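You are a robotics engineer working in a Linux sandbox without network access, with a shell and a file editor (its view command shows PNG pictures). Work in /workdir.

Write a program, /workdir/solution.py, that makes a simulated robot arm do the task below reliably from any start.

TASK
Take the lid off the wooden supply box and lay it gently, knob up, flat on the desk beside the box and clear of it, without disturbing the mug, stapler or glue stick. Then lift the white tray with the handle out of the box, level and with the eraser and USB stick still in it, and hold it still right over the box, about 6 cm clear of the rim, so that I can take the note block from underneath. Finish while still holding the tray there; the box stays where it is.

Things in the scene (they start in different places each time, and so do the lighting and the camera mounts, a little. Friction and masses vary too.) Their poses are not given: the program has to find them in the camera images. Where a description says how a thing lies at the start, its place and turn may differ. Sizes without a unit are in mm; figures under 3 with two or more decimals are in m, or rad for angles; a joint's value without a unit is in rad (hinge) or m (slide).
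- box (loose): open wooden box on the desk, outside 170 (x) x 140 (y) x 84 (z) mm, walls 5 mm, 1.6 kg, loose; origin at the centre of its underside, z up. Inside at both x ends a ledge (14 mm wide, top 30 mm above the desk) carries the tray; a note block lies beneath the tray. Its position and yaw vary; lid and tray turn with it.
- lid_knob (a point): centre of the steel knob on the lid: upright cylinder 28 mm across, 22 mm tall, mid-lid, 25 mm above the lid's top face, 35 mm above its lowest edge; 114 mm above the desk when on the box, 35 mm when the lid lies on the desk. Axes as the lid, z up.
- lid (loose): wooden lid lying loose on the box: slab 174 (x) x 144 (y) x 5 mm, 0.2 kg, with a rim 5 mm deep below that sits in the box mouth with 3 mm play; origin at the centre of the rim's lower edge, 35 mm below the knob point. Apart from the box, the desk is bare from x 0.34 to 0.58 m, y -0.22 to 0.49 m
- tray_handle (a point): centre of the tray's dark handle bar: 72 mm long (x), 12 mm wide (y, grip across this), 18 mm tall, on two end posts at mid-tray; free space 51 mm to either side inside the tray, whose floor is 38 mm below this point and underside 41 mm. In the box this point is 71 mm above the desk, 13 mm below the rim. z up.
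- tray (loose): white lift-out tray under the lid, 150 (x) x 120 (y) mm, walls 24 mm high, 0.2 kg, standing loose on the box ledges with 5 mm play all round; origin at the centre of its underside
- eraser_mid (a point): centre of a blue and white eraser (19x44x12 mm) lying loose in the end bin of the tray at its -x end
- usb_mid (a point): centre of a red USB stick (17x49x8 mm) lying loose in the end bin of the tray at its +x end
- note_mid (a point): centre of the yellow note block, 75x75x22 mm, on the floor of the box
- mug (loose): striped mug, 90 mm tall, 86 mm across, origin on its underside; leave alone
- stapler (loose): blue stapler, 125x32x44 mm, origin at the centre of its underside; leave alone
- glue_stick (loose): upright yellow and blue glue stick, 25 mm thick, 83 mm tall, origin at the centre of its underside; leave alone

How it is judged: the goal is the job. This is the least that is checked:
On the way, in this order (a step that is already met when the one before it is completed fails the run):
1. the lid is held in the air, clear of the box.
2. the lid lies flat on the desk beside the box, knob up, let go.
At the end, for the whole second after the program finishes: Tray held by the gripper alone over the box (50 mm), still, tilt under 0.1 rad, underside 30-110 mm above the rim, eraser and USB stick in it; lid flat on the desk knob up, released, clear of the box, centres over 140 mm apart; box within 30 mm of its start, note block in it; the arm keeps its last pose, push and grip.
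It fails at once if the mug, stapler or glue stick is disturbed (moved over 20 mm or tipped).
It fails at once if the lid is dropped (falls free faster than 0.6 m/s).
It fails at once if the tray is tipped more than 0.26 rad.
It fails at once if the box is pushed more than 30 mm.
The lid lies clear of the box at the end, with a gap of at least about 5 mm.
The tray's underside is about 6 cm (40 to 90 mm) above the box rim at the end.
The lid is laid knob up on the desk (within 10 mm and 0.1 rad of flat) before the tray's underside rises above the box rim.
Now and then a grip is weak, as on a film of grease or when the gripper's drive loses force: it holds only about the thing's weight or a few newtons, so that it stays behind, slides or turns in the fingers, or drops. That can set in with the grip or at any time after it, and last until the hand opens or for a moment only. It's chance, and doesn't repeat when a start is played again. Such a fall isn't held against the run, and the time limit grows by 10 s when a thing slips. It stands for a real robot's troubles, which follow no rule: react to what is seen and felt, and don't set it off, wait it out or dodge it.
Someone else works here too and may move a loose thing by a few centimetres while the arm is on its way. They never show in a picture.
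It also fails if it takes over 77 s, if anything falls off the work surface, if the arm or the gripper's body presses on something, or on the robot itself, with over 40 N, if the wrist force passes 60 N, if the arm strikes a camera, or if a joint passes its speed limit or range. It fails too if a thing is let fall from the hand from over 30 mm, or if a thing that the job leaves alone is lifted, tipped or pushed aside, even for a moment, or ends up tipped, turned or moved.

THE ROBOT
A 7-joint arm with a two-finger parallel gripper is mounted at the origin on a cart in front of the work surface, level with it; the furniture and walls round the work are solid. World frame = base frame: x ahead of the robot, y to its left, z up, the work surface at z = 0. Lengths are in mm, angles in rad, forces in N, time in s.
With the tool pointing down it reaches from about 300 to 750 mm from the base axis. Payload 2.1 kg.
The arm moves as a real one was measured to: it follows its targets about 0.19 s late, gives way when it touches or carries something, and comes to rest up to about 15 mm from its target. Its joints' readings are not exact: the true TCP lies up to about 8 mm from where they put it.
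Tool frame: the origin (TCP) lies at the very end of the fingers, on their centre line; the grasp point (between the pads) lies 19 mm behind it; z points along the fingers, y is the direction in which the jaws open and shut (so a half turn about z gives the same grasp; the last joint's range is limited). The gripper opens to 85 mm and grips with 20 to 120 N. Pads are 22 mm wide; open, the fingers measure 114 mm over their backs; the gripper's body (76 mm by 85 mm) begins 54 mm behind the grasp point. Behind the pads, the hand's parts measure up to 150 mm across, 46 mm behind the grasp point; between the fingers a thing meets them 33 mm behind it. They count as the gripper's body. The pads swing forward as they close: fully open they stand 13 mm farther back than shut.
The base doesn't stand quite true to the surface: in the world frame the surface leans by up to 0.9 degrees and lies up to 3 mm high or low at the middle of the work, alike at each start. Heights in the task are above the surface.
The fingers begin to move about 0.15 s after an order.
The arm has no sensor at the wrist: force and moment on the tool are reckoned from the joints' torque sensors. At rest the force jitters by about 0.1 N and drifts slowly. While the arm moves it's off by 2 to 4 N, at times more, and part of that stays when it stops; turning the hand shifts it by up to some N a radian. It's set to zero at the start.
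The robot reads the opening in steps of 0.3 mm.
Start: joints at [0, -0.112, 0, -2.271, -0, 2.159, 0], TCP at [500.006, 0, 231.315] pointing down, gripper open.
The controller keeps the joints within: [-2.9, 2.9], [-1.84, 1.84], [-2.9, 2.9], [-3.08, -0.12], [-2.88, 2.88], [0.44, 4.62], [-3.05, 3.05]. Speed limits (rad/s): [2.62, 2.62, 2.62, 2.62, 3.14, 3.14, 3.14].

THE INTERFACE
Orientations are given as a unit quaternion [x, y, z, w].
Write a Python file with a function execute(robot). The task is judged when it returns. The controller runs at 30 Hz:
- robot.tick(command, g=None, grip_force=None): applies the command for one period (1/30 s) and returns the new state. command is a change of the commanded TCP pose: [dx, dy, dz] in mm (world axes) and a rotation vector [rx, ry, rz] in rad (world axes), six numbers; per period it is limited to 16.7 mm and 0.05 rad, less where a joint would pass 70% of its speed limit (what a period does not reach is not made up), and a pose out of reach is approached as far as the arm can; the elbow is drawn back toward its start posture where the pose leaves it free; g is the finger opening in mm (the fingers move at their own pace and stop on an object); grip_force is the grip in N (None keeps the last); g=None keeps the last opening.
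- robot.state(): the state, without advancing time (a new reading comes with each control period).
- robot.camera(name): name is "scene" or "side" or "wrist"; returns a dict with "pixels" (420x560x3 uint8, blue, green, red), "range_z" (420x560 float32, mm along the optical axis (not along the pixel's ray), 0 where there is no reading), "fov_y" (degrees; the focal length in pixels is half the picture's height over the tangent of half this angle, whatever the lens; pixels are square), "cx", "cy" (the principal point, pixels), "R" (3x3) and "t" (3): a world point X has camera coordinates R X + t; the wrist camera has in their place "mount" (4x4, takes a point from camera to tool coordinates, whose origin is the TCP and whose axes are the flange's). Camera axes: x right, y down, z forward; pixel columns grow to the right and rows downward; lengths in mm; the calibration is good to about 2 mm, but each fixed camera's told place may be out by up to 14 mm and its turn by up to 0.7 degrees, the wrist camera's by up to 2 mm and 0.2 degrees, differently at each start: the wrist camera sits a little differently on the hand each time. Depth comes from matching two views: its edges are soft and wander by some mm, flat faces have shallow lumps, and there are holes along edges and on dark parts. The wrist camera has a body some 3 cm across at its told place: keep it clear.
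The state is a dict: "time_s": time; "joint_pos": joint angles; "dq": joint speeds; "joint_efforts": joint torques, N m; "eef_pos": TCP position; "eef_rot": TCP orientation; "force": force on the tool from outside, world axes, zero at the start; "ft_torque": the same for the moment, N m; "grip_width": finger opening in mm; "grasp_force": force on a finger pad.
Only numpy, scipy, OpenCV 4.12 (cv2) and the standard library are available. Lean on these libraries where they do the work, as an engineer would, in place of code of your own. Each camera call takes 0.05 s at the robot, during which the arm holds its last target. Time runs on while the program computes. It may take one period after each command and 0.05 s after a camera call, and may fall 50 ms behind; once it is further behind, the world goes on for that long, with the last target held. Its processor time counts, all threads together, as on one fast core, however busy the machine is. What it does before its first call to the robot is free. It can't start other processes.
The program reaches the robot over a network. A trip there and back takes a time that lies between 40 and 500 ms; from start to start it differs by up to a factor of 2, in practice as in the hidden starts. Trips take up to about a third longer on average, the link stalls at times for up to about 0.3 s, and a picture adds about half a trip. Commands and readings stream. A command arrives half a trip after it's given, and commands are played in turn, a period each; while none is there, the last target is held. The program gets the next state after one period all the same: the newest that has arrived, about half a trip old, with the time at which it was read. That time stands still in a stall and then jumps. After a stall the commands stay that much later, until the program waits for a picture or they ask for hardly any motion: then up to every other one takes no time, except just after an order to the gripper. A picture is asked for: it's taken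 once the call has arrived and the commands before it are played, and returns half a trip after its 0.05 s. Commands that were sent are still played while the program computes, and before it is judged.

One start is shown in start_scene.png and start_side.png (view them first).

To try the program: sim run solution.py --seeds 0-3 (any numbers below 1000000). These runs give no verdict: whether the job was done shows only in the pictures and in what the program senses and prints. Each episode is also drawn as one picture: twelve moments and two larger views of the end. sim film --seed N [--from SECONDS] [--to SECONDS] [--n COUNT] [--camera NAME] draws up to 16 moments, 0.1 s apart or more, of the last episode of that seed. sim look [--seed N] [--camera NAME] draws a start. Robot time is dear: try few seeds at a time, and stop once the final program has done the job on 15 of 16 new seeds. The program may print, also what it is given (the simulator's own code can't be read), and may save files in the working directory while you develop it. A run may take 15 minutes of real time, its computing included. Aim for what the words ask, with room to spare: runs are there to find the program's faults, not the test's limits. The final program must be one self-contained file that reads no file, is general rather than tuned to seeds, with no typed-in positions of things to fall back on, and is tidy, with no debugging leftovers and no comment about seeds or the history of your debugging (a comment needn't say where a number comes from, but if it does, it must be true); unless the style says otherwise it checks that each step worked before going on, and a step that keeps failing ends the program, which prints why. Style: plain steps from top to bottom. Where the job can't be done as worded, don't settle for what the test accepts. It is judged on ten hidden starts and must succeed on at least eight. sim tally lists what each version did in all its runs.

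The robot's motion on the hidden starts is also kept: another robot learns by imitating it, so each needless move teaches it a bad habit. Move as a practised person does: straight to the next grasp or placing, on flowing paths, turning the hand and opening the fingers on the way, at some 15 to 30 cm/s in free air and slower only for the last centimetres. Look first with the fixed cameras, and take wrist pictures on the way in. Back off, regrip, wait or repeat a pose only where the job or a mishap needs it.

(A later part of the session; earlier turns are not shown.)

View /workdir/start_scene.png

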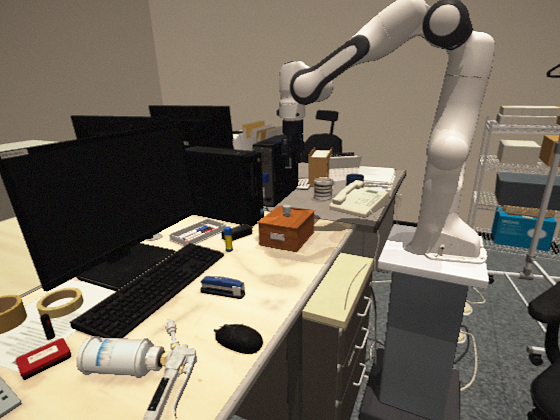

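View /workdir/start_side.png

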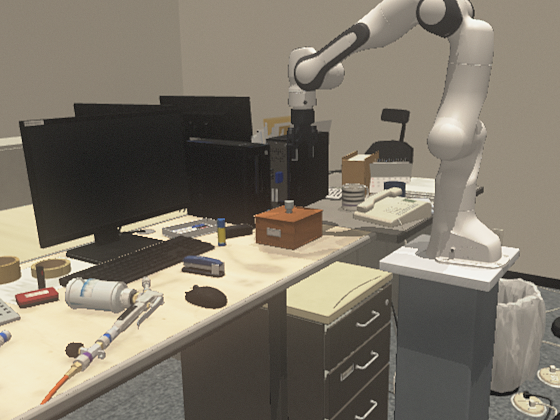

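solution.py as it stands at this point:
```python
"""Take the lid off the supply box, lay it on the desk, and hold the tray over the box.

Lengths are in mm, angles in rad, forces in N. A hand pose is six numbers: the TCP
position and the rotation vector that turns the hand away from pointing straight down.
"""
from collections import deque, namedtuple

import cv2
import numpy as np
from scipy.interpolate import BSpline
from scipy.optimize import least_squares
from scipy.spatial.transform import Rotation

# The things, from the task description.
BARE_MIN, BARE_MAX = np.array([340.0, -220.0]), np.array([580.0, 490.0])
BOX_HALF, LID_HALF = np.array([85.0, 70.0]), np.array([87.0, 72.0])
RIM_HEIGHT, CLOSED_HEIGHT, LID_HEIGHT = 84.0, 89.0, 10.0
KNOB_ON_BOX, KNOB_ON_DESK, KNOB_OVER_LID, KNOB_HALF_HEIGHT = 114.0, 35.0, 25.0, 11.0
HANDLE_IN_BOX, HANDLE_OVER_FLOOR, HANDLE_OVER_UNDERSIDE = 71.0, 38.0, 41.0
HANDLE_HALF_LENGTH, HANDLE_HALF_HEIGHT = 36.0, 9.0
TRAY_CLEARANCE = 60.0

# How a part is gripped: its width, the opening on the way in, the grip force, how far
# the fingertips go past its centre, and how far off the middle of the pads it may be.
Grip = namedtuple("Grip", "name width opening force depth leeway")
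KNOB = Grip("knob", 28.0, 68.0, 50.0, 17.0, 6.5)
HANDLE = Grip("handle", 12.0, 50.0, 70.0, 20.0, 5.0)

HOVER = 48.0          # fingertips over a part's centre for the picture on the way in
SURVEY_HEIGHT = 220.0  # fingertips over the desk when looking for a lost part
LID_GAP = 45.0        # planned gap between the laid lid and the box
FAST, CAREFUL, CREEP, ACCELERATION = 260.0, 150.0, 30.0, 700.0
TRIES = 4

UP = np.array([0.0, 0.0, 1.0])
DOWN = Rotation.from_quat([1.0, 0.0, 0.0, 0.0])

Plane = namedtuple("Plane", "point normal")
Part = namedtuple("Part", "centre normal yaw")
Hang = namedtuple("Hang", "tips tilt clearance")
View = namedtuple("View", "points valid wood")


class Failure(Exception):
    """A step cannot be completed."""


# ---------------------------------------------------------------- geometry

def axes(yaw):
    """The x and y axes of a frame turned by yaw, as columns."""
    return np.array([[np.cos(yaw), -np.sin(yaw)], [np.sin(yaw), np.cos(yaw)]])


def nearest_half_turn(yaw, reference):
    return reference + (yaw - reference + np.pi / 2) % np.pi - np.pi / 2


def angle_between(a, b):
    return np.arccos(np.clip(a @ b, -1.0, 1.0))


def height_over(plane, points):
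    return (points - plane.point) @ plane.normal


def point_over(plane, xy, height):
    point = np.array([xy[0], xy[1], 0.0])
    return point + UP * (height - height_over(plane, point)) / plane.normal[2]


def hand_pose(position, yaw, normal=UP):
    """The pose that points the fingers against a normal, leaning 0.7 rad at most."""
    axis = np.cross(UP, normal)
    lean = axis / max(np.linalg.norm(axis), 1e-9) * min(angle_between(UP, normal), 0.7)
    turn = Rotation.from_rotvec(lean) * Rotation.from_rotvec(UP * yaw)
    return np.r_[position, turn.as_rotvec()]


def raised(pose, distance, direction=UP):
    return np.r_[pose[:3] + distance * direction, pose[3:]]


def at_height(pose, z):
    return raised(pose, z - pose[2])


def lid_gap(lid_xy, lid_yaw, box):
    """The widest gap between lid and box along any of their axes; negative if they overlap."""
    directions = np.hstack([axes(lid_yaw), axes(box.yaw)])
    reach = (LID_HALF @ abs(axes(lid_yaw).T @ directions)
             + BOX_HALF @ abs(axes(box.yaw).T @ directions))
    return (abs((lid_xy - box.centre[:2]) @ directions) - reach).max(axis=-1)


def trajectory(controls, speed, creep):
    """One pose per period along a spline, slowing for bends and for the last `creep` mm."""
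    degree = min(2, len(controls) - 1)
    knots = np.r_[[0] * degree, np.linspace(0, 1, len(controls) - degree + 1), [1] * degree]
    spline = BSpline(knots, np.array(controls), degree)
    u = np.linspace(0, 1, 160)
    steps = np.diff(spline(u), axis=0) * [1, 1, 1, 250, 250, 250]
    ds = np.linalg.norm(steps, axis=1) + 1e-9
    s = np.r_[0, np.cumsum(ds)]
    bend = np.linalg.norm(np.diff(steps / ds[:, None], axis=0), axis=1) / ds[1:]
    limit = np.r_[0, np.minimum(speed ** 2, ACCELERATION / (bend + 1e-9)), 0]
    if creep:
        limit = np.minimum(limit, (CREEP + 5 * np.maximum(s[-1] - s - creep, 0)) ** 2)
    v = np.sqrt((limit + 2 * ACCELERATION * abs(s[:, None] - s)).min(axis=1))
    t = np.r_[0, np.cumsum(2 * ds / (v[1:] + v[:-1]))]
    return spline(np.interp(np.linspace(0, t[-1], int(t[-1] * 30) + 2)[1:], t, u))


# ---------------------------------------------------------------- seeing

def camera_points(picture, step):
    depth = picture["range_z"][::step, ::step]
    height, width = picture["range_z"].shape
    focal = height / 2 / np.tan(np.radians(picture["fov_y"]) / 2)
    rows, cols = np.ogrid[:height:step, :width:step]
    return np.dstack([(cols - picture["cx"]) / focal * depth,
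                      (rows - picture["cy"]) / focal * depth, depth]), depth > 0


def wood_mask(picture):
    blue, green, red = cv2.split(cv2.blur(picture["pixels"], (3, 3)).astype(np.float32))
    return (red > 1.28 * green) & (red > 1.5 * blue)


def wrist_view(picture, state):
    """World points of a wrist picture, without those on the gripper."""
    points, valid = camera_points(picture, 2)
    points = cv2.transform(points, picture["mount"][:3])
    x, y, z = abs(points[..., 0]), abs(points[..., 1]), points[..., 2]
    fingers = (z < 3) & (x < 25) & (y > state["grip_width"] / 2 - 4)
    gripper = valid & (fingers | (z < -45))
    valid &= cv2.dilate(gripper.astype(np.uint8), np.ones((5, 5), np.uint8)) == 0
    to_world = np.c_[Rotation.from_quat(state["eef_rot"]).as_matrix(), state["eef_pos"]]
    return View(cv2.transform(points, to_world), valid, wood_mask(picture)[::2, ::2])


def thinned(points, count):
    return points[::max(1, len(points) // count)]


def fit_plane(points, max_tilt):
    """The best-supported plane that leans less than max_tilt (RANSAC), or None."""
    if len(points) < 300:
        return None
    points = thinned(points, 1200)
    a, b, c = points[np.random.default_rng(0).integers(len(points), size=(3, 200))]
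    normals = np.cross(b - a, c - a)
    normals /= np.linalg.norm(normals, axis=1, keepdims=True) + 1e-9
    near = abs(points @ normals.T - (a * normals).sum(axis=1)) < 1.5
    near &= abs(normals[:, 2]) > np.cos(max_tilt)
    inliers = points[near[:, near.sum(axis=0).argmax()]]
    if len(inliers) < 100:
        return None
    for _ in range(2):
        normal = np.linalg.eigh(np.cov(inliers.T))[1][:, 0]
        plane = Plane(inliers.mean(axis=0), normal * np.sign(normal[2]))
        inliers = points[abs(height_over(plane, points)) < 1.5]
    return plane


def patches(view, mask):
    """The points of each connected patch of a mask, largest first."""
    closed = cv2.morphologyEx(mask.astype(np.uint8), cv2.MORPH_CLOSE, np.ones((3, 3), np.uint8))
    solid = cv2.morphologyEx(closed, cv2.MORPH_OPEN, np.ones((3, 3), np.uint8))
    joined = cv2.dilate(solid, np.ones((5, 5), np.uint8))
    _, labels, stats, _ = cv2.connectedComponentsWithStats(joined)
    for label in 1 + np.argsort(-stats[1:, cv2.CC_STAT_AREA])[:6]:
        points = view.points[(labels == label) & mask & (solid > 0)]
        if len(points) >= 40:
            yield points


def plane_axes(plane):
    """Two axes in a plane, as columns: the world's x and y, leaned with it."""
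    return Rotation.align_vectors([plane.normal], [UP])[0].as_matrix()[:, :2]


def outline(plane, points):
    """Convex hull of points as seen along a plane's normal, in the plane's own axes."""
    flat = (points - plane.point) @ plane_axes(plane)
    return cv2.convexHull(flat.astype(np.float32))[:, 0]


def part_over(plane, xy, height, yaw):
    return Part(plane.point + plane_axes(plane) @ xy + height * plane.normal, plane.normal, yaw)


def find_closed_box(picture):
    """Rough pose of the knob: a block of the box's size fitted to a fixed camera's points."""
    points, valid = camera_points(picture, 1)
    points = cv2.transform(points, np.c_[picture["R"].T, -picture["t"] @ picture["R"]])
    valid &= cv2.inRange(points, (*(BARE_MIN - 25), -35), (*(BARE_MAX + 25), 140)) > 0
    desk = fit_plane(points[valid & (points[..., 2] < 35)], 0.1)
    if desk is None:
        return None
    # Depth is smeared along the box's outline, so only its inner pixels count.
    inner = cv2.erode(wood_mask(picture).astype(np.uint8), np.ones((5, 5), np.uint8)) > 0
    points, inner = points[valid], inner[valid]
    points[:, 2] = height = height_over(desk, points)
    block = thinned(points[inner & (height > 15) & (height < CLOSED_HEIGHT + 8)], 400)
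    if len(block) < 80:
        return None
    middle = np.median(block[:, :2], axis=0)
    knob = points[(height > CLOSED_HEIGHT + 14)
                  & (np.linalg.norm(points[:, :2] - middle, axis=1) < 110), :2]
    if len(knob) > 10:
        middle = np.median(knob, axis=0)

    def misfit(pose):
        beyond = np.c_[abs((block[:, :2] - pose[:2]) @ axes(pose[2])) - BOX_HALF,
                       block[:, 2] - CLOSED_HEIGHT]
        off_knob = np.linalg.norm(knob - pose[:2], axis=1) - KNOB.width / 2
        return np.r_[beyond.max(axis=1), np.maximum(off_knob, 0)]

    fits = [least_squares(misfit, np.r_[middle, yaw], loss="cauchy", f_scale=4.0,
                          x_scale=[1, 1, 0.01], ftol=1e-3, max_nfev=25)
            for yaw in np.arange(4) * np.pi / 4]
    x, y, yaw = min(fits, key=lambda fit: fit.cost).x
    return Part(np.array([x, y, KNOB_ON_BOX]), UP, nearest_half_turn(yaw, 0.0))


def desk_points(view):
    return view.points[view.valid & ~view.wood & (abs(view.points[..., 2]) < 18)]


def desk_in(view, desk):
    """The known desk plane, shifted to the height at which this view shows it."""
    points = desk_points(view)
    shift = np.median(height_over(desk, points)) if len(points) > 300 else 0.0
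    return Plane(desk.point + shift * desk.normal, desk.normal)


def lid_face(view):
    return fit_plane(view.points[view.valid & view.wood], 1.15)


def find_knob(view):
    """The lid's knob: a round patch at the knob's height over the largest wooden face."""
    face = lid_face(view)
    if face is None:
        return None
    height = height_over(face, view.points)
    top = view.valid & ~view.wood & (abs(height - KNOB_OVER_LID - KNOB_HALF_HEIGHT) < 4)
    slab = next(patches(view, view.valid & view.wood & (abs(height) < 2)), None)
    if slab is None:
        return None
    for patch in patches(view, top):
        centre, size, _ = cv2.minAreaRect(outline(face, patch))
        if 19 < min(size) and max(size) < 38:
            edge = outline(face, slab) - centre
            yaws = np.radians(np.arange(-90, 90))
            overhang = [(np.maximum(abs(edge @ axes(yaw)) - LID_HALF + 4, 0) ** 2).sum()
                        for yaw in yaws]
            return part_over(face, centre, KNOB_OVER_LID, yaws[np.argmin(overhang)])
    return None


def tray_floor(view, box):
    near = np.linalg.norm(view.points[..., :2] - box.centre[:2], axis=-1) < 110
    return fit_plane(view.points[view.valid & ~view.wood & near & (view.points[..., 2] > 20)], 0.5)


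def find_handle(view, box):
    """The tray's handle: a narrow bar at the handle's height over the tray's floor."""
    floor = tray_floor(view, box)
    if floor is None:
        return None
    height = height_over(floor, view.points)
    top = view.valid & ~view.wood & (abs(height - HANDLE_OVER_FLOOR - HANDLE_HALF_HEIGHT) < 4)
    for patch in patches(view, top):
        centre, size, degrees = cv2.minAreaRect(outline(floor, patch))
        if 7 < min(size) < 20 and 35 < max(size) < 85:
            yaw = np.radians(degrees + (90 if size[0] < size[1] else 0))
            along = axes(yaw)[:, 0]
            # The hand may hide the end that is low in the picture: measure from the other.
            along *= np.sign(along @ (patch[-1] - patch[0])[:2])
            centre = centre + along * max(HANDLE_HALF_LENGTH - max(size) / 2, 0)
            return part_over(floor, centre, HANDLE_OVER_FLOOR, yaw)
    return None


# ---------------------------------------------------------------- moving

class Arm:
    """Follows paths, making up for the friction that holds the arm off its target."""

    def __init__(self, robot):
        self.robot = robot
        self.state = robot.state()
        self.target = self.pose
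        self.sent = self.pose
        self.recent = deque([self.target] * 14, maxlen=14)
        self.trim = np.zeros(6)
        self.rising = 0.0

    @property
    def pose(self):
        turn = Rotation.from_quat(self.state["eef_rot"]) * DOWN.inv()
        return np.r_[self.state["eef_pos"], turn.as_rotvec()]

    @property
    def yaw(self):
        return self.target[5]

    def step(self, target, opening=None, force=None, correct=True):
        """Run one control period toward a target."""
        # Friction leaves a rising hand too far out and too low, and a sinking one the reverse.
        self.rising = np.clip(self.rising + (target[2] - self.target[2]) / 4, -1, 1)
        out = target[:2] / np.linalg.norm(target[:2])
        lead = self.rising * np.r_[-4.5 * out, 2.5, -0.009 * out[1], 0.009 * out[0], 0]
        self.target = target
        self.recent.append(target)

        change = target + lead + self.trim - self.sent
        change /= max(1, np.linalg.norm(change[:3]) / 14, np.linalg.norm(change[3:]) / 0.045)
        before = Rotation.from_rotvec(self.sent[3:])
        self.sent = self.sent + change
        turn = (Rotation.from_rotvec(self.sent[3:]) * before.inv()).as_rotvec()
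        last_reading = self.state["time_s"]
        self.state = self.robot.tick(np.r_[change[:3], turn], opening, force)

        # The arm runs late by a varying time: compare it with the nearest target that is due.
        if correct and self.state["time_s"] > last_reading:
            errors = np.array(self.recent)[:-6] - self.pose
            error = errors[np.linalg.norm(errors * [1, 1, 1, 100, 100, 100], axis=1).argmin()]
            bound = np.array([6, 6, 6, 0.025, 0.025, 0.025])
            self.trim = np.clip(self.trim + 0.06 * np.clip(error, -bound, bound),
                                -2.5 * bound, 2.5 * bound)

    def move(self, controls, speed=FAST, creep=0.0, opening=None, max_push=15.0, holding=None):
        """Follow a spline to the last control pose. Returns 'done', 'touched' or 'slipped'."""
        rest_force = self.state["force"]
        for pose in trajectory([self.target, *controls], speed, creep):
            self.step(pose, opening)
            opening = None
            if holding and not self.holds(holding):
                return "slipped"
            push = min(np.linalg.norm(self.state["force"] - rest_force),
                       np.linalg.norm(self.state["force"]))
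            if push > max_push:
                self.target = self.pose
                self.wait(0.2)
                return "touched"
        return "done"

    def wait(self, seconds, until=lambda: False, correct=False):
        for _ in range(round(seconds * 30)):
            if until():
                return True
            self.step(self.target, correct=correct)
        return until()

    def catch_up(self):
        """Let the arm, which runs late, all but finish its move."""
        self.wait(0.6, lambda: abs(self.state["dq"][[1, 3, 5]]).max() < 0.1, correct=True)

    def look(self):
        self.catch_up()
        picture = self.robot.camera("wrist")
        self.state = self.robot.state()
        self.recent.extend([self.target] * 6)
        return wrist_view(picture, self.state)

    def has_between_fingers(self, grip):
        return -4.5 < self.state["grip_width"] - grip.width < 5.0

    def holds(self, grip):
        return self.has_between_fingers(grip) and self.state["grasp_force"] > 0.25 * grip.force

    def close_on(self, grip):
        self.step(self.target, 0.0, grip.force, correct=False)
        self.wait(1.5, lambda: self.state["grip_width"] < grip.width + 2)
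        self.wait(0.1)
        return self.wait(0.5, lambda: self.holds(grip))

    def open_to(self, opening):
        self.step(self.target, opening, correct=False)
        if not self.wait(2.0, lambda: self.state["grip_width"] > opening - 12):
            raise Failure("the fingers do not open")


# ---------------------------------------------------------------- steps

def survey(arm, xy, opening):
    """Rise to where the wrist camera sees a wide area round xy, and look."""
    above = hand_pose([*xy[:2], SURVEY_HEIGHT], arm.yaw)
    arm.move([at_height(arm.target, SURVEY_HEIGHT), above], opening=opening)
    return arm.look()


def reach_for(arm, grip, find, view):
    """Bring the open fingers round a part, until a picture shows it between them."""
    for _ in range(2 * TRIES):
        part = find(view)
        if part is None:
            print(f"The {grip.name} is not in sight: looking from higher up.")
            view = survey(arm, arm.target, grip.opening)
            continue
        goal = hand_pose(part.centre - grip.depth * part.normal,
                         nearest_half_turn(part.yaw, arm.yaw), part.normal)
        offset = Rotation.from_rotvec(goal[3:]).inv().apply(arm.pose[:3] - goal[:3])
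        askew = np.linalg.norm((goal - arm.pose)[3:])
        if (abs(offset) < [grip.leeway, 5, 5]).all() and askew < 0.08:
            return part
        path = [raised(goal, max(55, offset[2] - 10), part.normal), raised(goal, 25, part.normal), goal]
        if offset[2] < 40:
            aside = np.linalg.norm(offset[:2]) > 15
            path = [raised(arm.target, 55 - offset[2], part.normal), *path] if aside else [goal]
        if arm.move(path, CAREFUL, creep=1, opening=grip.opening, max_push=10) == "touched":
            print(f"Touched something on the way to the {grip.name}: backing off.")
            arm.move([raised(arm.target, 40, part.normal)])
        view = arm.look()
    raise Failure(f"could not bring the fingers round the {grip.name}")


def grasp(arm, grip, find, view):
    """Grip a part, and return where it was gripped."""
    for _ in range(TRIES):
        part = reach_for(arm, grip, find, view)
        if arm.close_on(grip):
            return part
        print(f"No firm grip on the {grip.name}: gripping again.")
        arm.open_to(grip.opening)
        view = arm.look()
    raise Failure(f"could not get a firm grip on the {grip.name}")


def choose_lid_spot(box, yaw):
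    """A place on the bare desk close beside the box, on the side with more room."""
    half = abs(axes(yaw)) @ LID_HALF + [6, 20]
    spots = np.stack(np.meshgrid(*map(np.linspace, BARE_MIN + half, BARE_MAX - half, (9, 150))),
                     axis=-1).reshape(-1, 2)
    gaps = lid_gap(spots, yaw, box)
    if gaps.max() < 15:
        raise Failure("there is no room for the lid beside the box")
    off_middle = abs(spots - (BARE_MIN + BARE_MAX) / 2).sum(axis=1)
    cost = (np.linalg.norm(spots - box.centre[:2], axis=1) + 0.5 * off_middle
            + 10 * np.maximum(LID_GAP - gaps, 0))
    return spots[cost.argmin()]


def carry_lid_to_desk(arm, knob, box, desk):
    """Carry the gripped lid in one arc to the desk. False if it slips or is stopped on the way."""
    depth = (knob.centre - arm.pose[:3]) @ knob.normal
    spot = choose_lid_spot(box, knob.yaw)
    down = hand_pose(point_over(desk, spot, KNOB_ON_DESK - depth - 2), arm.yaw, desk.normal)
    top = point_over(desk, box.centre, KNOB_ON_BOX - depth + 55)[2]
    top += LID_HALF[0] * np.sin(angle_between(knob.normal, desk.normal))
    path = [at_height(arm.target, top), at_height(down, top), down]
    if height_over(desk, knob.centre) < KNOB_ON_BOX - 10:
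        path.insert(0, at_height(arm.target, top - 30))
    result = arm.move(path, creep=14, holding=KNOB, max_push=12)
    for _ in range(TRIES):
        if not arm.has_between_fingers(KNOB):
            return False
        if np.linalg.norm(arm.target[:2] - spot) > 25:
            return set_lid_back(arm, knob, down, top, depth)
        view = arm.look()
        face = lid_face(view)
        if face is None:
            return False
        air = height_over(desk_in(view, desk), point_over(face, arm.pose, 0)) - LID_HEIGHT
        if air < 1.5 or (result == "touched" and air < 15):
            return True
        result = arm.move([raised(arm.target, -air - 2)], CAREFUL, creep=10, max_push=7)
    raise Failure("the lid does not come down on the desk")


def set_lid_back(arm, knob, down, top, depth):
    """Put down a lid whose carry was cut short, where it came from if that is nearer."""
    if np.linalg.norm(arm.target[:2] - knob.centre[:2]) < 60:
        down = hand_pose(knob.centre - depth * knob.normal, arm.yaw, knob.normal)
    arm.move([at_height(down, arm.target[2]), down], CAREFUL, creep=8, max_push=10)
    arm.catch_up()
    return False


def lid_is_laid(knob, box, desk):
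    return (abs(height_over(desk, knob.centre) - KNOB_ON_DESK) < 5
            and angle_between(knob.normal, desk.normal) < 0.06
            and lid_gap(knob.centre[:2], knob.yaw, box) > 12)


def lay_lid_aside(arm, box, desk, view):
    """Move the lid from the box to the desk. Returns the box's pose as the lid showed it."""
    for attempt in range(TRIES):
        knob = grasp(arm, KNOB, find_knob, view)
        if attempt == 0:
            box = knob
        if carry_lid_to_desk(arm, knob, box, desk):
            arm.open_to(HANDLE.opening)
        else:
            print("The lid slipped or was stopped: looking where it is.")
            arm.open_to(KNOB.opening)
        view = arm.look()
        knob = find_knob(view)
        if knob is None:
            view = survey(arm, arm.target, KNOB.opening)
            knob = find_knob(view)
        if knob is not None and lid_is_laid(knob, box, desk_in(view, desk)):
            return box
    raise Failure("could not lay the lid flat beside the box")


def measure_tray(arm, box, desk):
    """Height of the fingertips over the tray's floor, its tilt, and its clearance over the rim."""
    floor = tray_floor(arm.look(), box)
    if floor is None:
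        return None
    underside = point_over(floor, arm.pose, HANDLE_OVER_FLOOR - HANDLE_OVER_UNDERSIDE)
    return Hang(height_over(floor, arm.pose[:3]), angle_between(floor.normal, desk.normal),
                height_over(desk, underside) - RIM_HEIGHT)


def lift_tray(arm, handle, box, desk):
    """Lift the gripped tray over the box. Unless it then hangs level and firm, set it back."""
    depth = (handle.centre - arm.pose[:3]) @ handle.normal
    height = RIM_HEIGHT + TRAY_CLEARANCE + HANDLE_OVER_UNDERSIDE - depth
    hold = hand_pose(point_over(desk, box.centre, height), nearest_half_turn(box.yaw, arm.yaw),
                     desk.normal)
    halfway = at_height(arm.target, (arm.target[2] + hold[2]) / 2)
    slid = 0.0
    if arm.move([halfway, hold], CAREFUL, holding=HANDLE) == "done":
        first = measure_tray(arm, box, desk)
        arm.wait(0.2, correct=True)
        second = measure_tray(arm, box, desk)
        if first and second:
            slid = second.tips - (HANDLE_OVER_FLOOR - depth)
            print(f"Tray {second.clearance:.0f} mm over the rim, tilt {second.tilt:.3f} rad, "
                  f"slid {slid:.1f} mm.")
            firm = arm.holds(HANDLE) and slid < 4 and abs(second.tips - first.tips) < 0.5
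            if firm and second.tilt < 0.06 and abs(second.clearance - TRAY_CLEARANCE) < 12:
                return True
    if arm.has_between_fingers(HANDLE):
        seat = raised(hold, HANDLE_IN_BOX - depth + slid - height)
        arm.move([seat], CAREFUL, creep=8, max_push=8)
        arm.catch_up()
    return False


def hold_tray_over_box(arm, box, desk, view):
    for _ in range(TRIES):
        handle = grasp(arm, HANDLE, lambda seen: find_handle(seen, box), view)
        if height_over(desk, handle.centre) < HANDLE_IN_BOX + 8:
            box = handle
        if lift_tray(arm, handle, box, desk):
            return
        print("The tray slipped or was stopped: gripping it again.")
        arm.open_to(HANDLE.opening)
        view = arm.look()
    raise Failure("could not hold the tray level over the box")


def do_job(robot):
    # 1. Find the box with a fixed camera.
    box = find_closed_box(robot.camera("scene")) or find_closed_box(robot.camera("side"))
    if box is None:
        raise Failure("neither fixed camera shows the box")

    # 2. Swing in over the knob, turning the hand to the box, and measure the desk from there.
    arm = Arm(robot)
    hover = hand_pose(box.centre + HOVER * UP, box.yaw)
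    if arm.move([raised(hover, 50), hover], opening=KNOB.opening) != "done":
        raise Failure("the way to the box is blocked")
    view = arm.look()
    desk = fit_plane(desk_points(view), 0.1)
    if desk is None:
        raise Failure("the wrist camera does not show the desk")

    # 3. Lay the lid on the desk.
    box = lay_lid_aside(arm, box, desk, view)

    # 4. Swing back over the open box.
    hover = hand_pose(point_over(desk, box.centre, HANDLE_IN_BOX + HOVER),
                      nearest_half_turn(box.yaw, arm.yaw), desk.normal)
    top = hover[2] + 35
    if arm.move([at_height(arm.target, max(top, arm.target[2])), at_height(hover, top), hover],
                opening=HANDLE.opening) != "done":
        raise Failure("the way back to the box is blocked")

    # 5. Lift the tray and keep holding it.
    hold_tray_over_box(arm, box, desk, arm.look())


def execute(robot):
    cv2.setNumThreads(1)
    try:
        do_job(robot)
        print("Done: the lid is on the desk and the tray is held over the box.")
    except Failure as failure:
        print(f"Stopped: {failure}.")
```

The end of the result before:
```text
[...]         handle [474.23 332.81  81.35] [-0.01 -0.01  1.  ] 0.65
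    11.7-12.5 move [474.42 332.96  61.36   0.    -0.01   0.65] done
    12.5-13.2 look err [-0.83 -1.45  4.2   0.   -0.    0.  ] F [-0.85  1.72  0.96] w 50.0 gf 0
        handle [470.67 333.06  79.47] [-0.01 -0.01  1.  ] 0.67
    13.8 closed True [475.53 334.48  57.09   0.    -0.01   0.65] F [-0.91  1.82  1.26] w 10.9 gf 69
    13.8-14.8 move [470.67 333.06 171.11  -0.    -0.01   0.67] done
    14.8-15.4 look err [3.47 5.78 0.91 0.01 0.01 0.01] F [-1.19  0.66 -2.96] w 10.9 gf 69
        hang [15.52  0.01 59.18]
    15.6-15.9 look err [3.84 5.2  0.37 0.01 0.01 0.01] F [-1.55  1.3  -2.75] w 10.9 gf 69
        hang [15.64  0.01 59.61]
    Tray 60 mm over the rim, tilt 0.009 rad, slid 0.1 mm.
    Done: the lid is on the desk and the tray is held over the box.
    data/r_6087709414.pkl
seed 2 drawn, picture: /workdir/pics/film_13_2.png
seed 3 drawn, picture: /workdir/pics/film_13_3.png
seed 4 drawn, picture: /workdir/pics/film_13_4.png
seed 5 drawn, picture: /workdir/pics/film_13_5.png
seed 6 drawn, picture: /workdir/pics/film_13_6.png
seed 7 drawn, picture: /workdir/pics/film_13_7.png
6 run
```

```bash
cd /workdir; python3 - <<'E'
s=open('solution.py').read()
def rep(a,b):
    global s
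    assert s.count(a)==1,a
    s=s.replace(a,b)
rep('''    down = hand_pose(point_over(desk, spot, KNOB_ON_DESK - depth - 2)''','''    # The desk's height there is known to a few mm only: aim a little low, the arm gives way.
    down = hand_pose(point_over(desk, spot, KNOB_ON_DESK - depth - 7)''')
rep("creep=14, holding","creep=18, holding")
rep('''air < 15):
''','''air < 15):
            arm.target = at_height(arm.target, arm.pose[2])
''')
open('solution.py','w').write(s)
E
cat > fa.py <<'E'
# late moves: hover pictures mislead by 35-40 mm
exec(open('dev.py').read())
def wrong(f,d):
    n=[0]
    def g(*a):
        k=f(*a);n[0]+=1
        return k._replace(centre=k.centre+np.r_[axes(k.yaw)@d,0]) if n[0]==1 else k
    return g
find_closed_box=wrong(find_closed_box,[40,-25]);find_knob=wrong(find_knob,[5,36]);find_handle=wrong(find_handle,[10,28])
E
cat > fb.py <<'E'
# lid left askew on the rim; tray let go 15 mm up, then grip force reading collapses at the top
exec(open('dev.py').read())
OFF=[15,35]
_c=carry_lid_to_desk;_l=lift_tray;N=[0,0]
def carry_lid_to_desk(arm,knob,box,desk):
    N[0]+=1
    if N[0]>1:return _c(arm,knob,box,desk)
    p=arm.target+np.r_[axes(knob.yaw)@OFF,0,0,0,.15];arm.move([raised(arm.target,30),raised(p,30),raised(p,7)],100);arm.wait(.5)
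    if OFF[1]>70: arm.open_to(85);arm.move([raised(arm.target,50)])
    return False
def lift_tray(arm,*a):
    N[1]+=1;r=arm.robot;tk=r.tick;z=arm.pose[2]
    def tick(c,g=None,f=None):
        h=arm.pose[2]-z
        s=dict(tk(c,30 if N[1]==1 and arm.target[2]-z>12 else g,f))
        if N[1]==2 and h>70:s['grasp_force']=3.
        return s
    r.tick=tick
    try:return _l(arm,*a)
    finally:r.tick=tk
E
sed 's/OFF=\[15,35\]/OFF=[0,105]/; s/N=\[0,0\]/N=[0,5]/' fb.py > fc.py
sim run fa.py --seeds 8; sim run fb.py --seeds 9; sim run fc.py --seeds 3
```

```text
seed 8: ran (20.56 s)
  peaks (forces smoothed over 0.04 s; joint_speed as a share of its limit): {'wrist_N': 22.94, 'joint_speed': 0.31}
  printed:
    0.2-2.0 move [466.11 298.14 162.     0.     0.    -0.73] done
    2.0-2.9 look err [-3.49 -1.12  1.74 -0.01 -0.01  0.01] F [-2.2   3.85 -0.03] w 68.1 gf 0
        knob [447.44 338.   121.62] [-0.01 -0.    1.  ] -0.70
    2.9-4.2 move [474.51 362.4  104.62   0.    -0.    -0.7 ] touched
    Touched something on the way to the knob: backing off.
    4.2-4.7 move [472.79 362.96 166.9   -0.     0.    -0.7 ] done
    4.7-5.2 look err [-2.35  1.08 -0.95  0.01  0.01  0.01] F [-1.52  4.18  0.56] w 68.1 gf 0
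        knob [452.17 340.47 122.56] [-0.   -0.01  1.  ] -0.72
    5.2-6.2 move [452.24 340.57 105.56   0.01  -0.    -0.72] done
    6.2-6.6 look err [ 2.35  1.69 -0.37 -0.   -0.   -0.  ] F [-1.44  3.93  0.09] w 68.1 gf 0
        knob [451.63 340.74 122.47] [-0.01 -0.01  1.  ] -0.72
    7.2 closed True [450.73 339.62 106.48   0.01  -0.    -0.71] F [-2.1   3.22  2.2 ] w 26.3 gf 49
    7.2-9.8 move [460.    85.48  19.03   0.    -0.    -0.72] done
    9.8-10.0 look err [  1.69  -1.22 -11.38  -0.     0.    -0.  ] F [-3.98  4.48  4.53] w 26.1 gf 52
    10.3-10.5 look err [-4.04 -1.72 -2.6  -0.01  0.01  0.  ] F [-2.46  3.83 -0.02] w 50.0 gf 0
        knob [459.56  85.43  40.32] [-0.   -0.01  1.  ] -0.70
    10.5-12.2 move [451.63 340.74 126.28   0.    -0.    -0.72] done
    12.2-13.2 look err [-6.97 -6.74  3.71  0.03 -0.    0.01] F [-1.81  4.84 -0.97] w 50.0 gf 0
        handle [450.24 336.91  79.78] [-0.01 -0.    1.  ] 2.42
    13.2-14.2 move [424.41 322.5   59.78   0.01  -0.01  -0.72] touched
    Touched something on the way to the handle: backing off.
    14.2-14.7 move [431.73 326.04 124.65  -0.    -0.01  -0.72] done
    14.7-15.2 look err [ 1.08  2.47 -4.79  0.    0.    0.  ] F [-2.06  3.96  0.2 ] w 50.0 gf 0
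        handle [449.46 339.7   79.7 ] [-0. -0.  1.] 2.43
    15.2-16.1 move [449.54 339.78  59.7    0.01  -0.    -0.72] done
    16.1-16.6 look err [-0.42 -0.76  3.14  0.01 -0.    0.  ] F [-2.27  4.37  0.15] w 50.0 gf 0
        handle [449.65 341.23  80.67] [-0.01 -0.01  1.  ] 2.42
    17.1 closed True [451.32 341.66  57.73   0.     0.    -0.71] F [-2.24  4.41 -0.89] w 10.9 gf 69
    17.1-18.1 move [449.65 341.23 169.31   0.    -0.    -0.72] done
    18.1-18.8 look err [ 1.13  1.35  1.53 -0.    0.   -0.01] F [-1.66  4.04 -2.06] w 10.9 gf 69
        hang [15.92  0.01 57.6 ]
    19.0-19.2 look err [ 1.54  1.51  1.67 -0.    0.   -0.01] F [-1.88  4.11 -2.15] w 10.9 gf 69
        hang [16.04  0.01 57.35]
    Tray 57 mm over the rim, tilt 0.005 rad, slid 1.0 mm.
    Done: the lid is on the desk and the tray is held over the box.
    data/r_6161895674.pkl
seed 8 drawn, picture: /workdir/pics/film_14_8.png
1 run
seed 9: ran (20.75 s)
  peaks (forces smoothed over 0.04 s; joint_speed as a share of its limit): {'wrist_N': 9.6, 'joint_speed': 0.35}
  printed:
    0.2-1.7 move [506.15  53.41 162.     0.     0.    -1.06] done
    1.7-2.2 look err [ 0.06 -1.52  2.76  0.   -0.01  0.01] F [-2.73 -2.96 -1.24] w 68.1 gf 0
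        knob [508.43  43.54 119.2 ] [0. 0. 1.] -1.05
    2.2-3.0 move [508.41  43.52 102.2   -0.     0.    -1.05] done
    3.0-3.5 look err [ 1.93 -0.32 -0.23  0.   -0.    0.01] F [-2.16 -2.12 -2.02] w 68.1 gf 0
        knob [508.31  43.59 118.81] [ 0. -0.  1.] -1.05
    4.1 closed True [507.38  43.18 102.87  -0.     0.    -1.05] F [-1.46 -0.8  -2.46] w 26.3 gf 49
    4.1-5.2 move [546.22  48.03 109.2   -0.     0.    -0.9 ] done
    The lid slipped or was stopped: looking where it is.
    6.2-6.4 look err [ 1.56 -1.2   0.39  0.   -0.    0.02] F [-1.88 -2.82 -1.37] w 68.1 gf 0
        knob [542.5   49.25 123.8 ] [0. 0. 1.] -0.91
        knob [542.5   49.25 123.8 ] [0. 0. 1.] -0.91
    7.0 closed True [545.27  49.19 109.13  -0.     0.    -0.92] F [-2.63 -2.91 -2.67] w 26.3 gf 49
    7.0-9.5 move [459.07 276.62  18.33  -0.     0.    -0.9 ] done
    9.5-9.8 look err [-2.9   0.98 -9.89 -0.    0.01  0.  ] F [-3.31 -3.92  4.52] w 26.3 gf 50
    10.2-10.4 look err [-4.31 -0.8  -0.94 -0.    0.01 -0.  ] F [-2.4  -2.86 -0.6 ] w 50.0 gf 0
        knob [461.66 277.29  43.05] [-0.   -0.01  1.  ] -0.89
    10.4-12.1 move [508.31  43.59 124.08  -0.     0.    -1.05] done
    12.1-12.7 look err [ 2.72  3.53  4.72  0.01 -0.01 -0.  ] F [-2.69 -3.3  -0.06] w 50.0 gf 0
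        handle [510.43  46.53  76.15] [ 0. -0.  1.] 2.11
    12.7-13.5 move [510.42  46.55  56.15   0.     0.    -1.03] done
    13.5-14.0 look err [ 1.58  0.13  2.36  0.   -0.    0.  ] F [-2.3  -3.06 -1.22] w 50.0 gf 0
        handle [509.93  47.11  76.  ] [ 0. -0.  1.] 2.10
    14.7 closed True [509.61  46.78  54.08   0.     0.    -1.03] F [-1.42 -3.35 -1.36] w 10.9 gf 69
    14.7-15.1 move [509.93  47.11 168.16  -0.     0.    -1.04] slipped
    15.1-16.0 move [509.93  47.11  54.16  -0.     0.    -1.04] done
    The tray slipped or was stopped: gripping it again.
    16.4-16.6 look err [ 0.96  0.12 -2.41  0.   -0.01 -0.01] F [-3.51 -2.72 -0.65] w 50.0 gf 0
        handle [508.74  45.85  75.87] [ 0.01 -0.    1.  ] 2.10
    17.3 closed True [509.31  46.98  56.72  -0.01   0.01  -1.03] F [-3.99 -2.9  -0.65] w 10.9 gf 70
    17.3-18.3 move [508.74  45.85 170.93  -0.     0.    -1.04] done
    18.3-18.9 look err [ 2.78 -0.75  0.87 -0.01  0.    0.  ] F [-2.33 -1.94 -3.28] w 10.9 gf 70
        hang [18.96  0.01 59.02]
    19.2-19.4 look err [ 3.3  -0.26  1.05 -0.    0.    0.  ] F [-1.96 -2.12 -3.41] w 10.9 gf 70
        hang [18.88  0.01 58.93]
    Tray 59 mm over the rim, tilt 0.007 rad, slid 0.0 mm.
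    Done: the lid is on the desk and the tray is held over the box.
    data/r_6188362674.pkl
seed 9 drawn, picture: /workdir/pics/film_15_9.png
1 run
seed 3: ran (21.42 s)
  peaks (forces smoothed over 0.04 s; joint_speed as a share of its limit): {'wrist_N': 8.31, 'joint_speed': 0.25}
  printed:
    0.2-1.1 move [476.36  91.67 162.     0.     0.    -0.19] done
    1.1-1.7 look err [ 0.24  0.65  3.07  0.01 -0.   -0.01] F [-0.44 -0.67 -1.26] w 68.1 gf 0
        knob [473.06  78.62 119.63] [-0.  0.  1.] -0.17
    1.7-2.5 move [473.08  78.55 102.63  -0.    -0.    -0.17] done
    2.5-3.0 look err [ 3.11  0.22 -0.34 -0.01 -0.    0.01] F [ 0.06 -1.29 -0.97] w 68.1 gf 0
        knob [472.91  80.58 119.32] [0. 0. 1.] -0.16
    3.6 closed True [470.63  78.92 103.39   0.     0.    -0.18] F [-0.45 -1.09 -1.87] w 26.3 gf 49
    3.6-5.2 move [489.5  182.26 109.63  -0.    -0.    -0.02] done
    6.3-6.9 move [489.5  182.26 159.63  -0.    -0.    -0.02] done
    The lid slipped or was stopped: looking where it is.
    6.9-7.5 look err [-1.82  1.05 -2.92  0.01  0.01 -0.  ] F [-0.02 -1.13 -1.73] w 68.1 gf 0
        knob [502.26 226.1   40.79] [-0.  0.  1.] -0.19
        knob [502.26 226.1   40.79] [-0.  0.  1.] -0.19
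    7.5-9.0 move [502.26 226.03  23.79  -0.    -0.    -0.19] done
    9.0-9.5 look err [-2.2  -2.07  1.34 -0.   -0.01  0.  ] F [-0.67 -0.77 -0.74] w 68.1 gf 0
        knob [504.15 230.8   42.84] [-0. -0.  1.] -0.17
    10.2 closed True [505.73 228.66  23.14  -0.     0.    -0.2 ] F [-1.56 -0.91  3.16] w 26.3 gf 50
    10.2-12.9 move [460.   273.7   12.86  -0.    -0.    -0.19] done
    12.9-13.2 look err [  0.08  -2.4  -11.    -0.01   0.     0.  ] F [-2.33 -1.9   4.31] w 26.3 gf 50
    13.6-13.8 look err [-2.3  -3.95 -1.18 -0.01  0.01  0.  ] F [-0.5  -0.5  -1.49] w 50.0 gf 0
        knob [458.85 275.74  43.27] [-0. -0.  1.] -0.17
    13.8-15.5 move [472.91  80.58 124.32  -0.    -0.    -0.16] done
    15.5-16.1 look err [ 4.34  2.16  3.66  0.   -0.   -0.01] F [ 1.12 -1.43 -0.71] w 50.0 gf 0
        handle [471.83  80.55  76.55] [-0.  0.  1.] 2.98
    16.1-16.9 move [471.85  80.54  56.55  -0.    -0.    -0.16] done
    16.9-17.4 look err [ 2.17  0.46  2.39  0.   -0.    0.  ] F [ 0.01  0.33 -0.11] w 50.0 gf 0
        handle [472.02  81.27  77.14] [-0. -0.  1.] 2.98
    18.0 closed True [471.07  80.71  54.9    0.     0.    -0.16] F [ 0.05 -0.05 -1.43] w 10.9 gf 69
    18.0-19.0 move [472.02  81.27 168.08  -0.    -0.    -0.16] done
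    19.0-19.6 look err [ 0.82 -0.46  2.28 -0.01  0.   -0.01] F [-0.29 -1.39 -3.02] w 10.9 gf 63
        hang [16.55  0.01 56.93]
    19.8-20.1 look err [ 1.42  0.11  2.49 -0.    0.   -0.  ] F [-0.12 -0.53 -2.39] w 10.9 gf 63
        hang [16.55  0.   56.73]
    Tray 57 mm over the rim, tilt 0.004 rad, slid 0.8 mm.
    Done: the lid is on the desk and the tray is held over the box.
    data/r_6214878357.pkl
seed 3 drawn, picture: /workdir/pics/film_16_3.png
1 run
```

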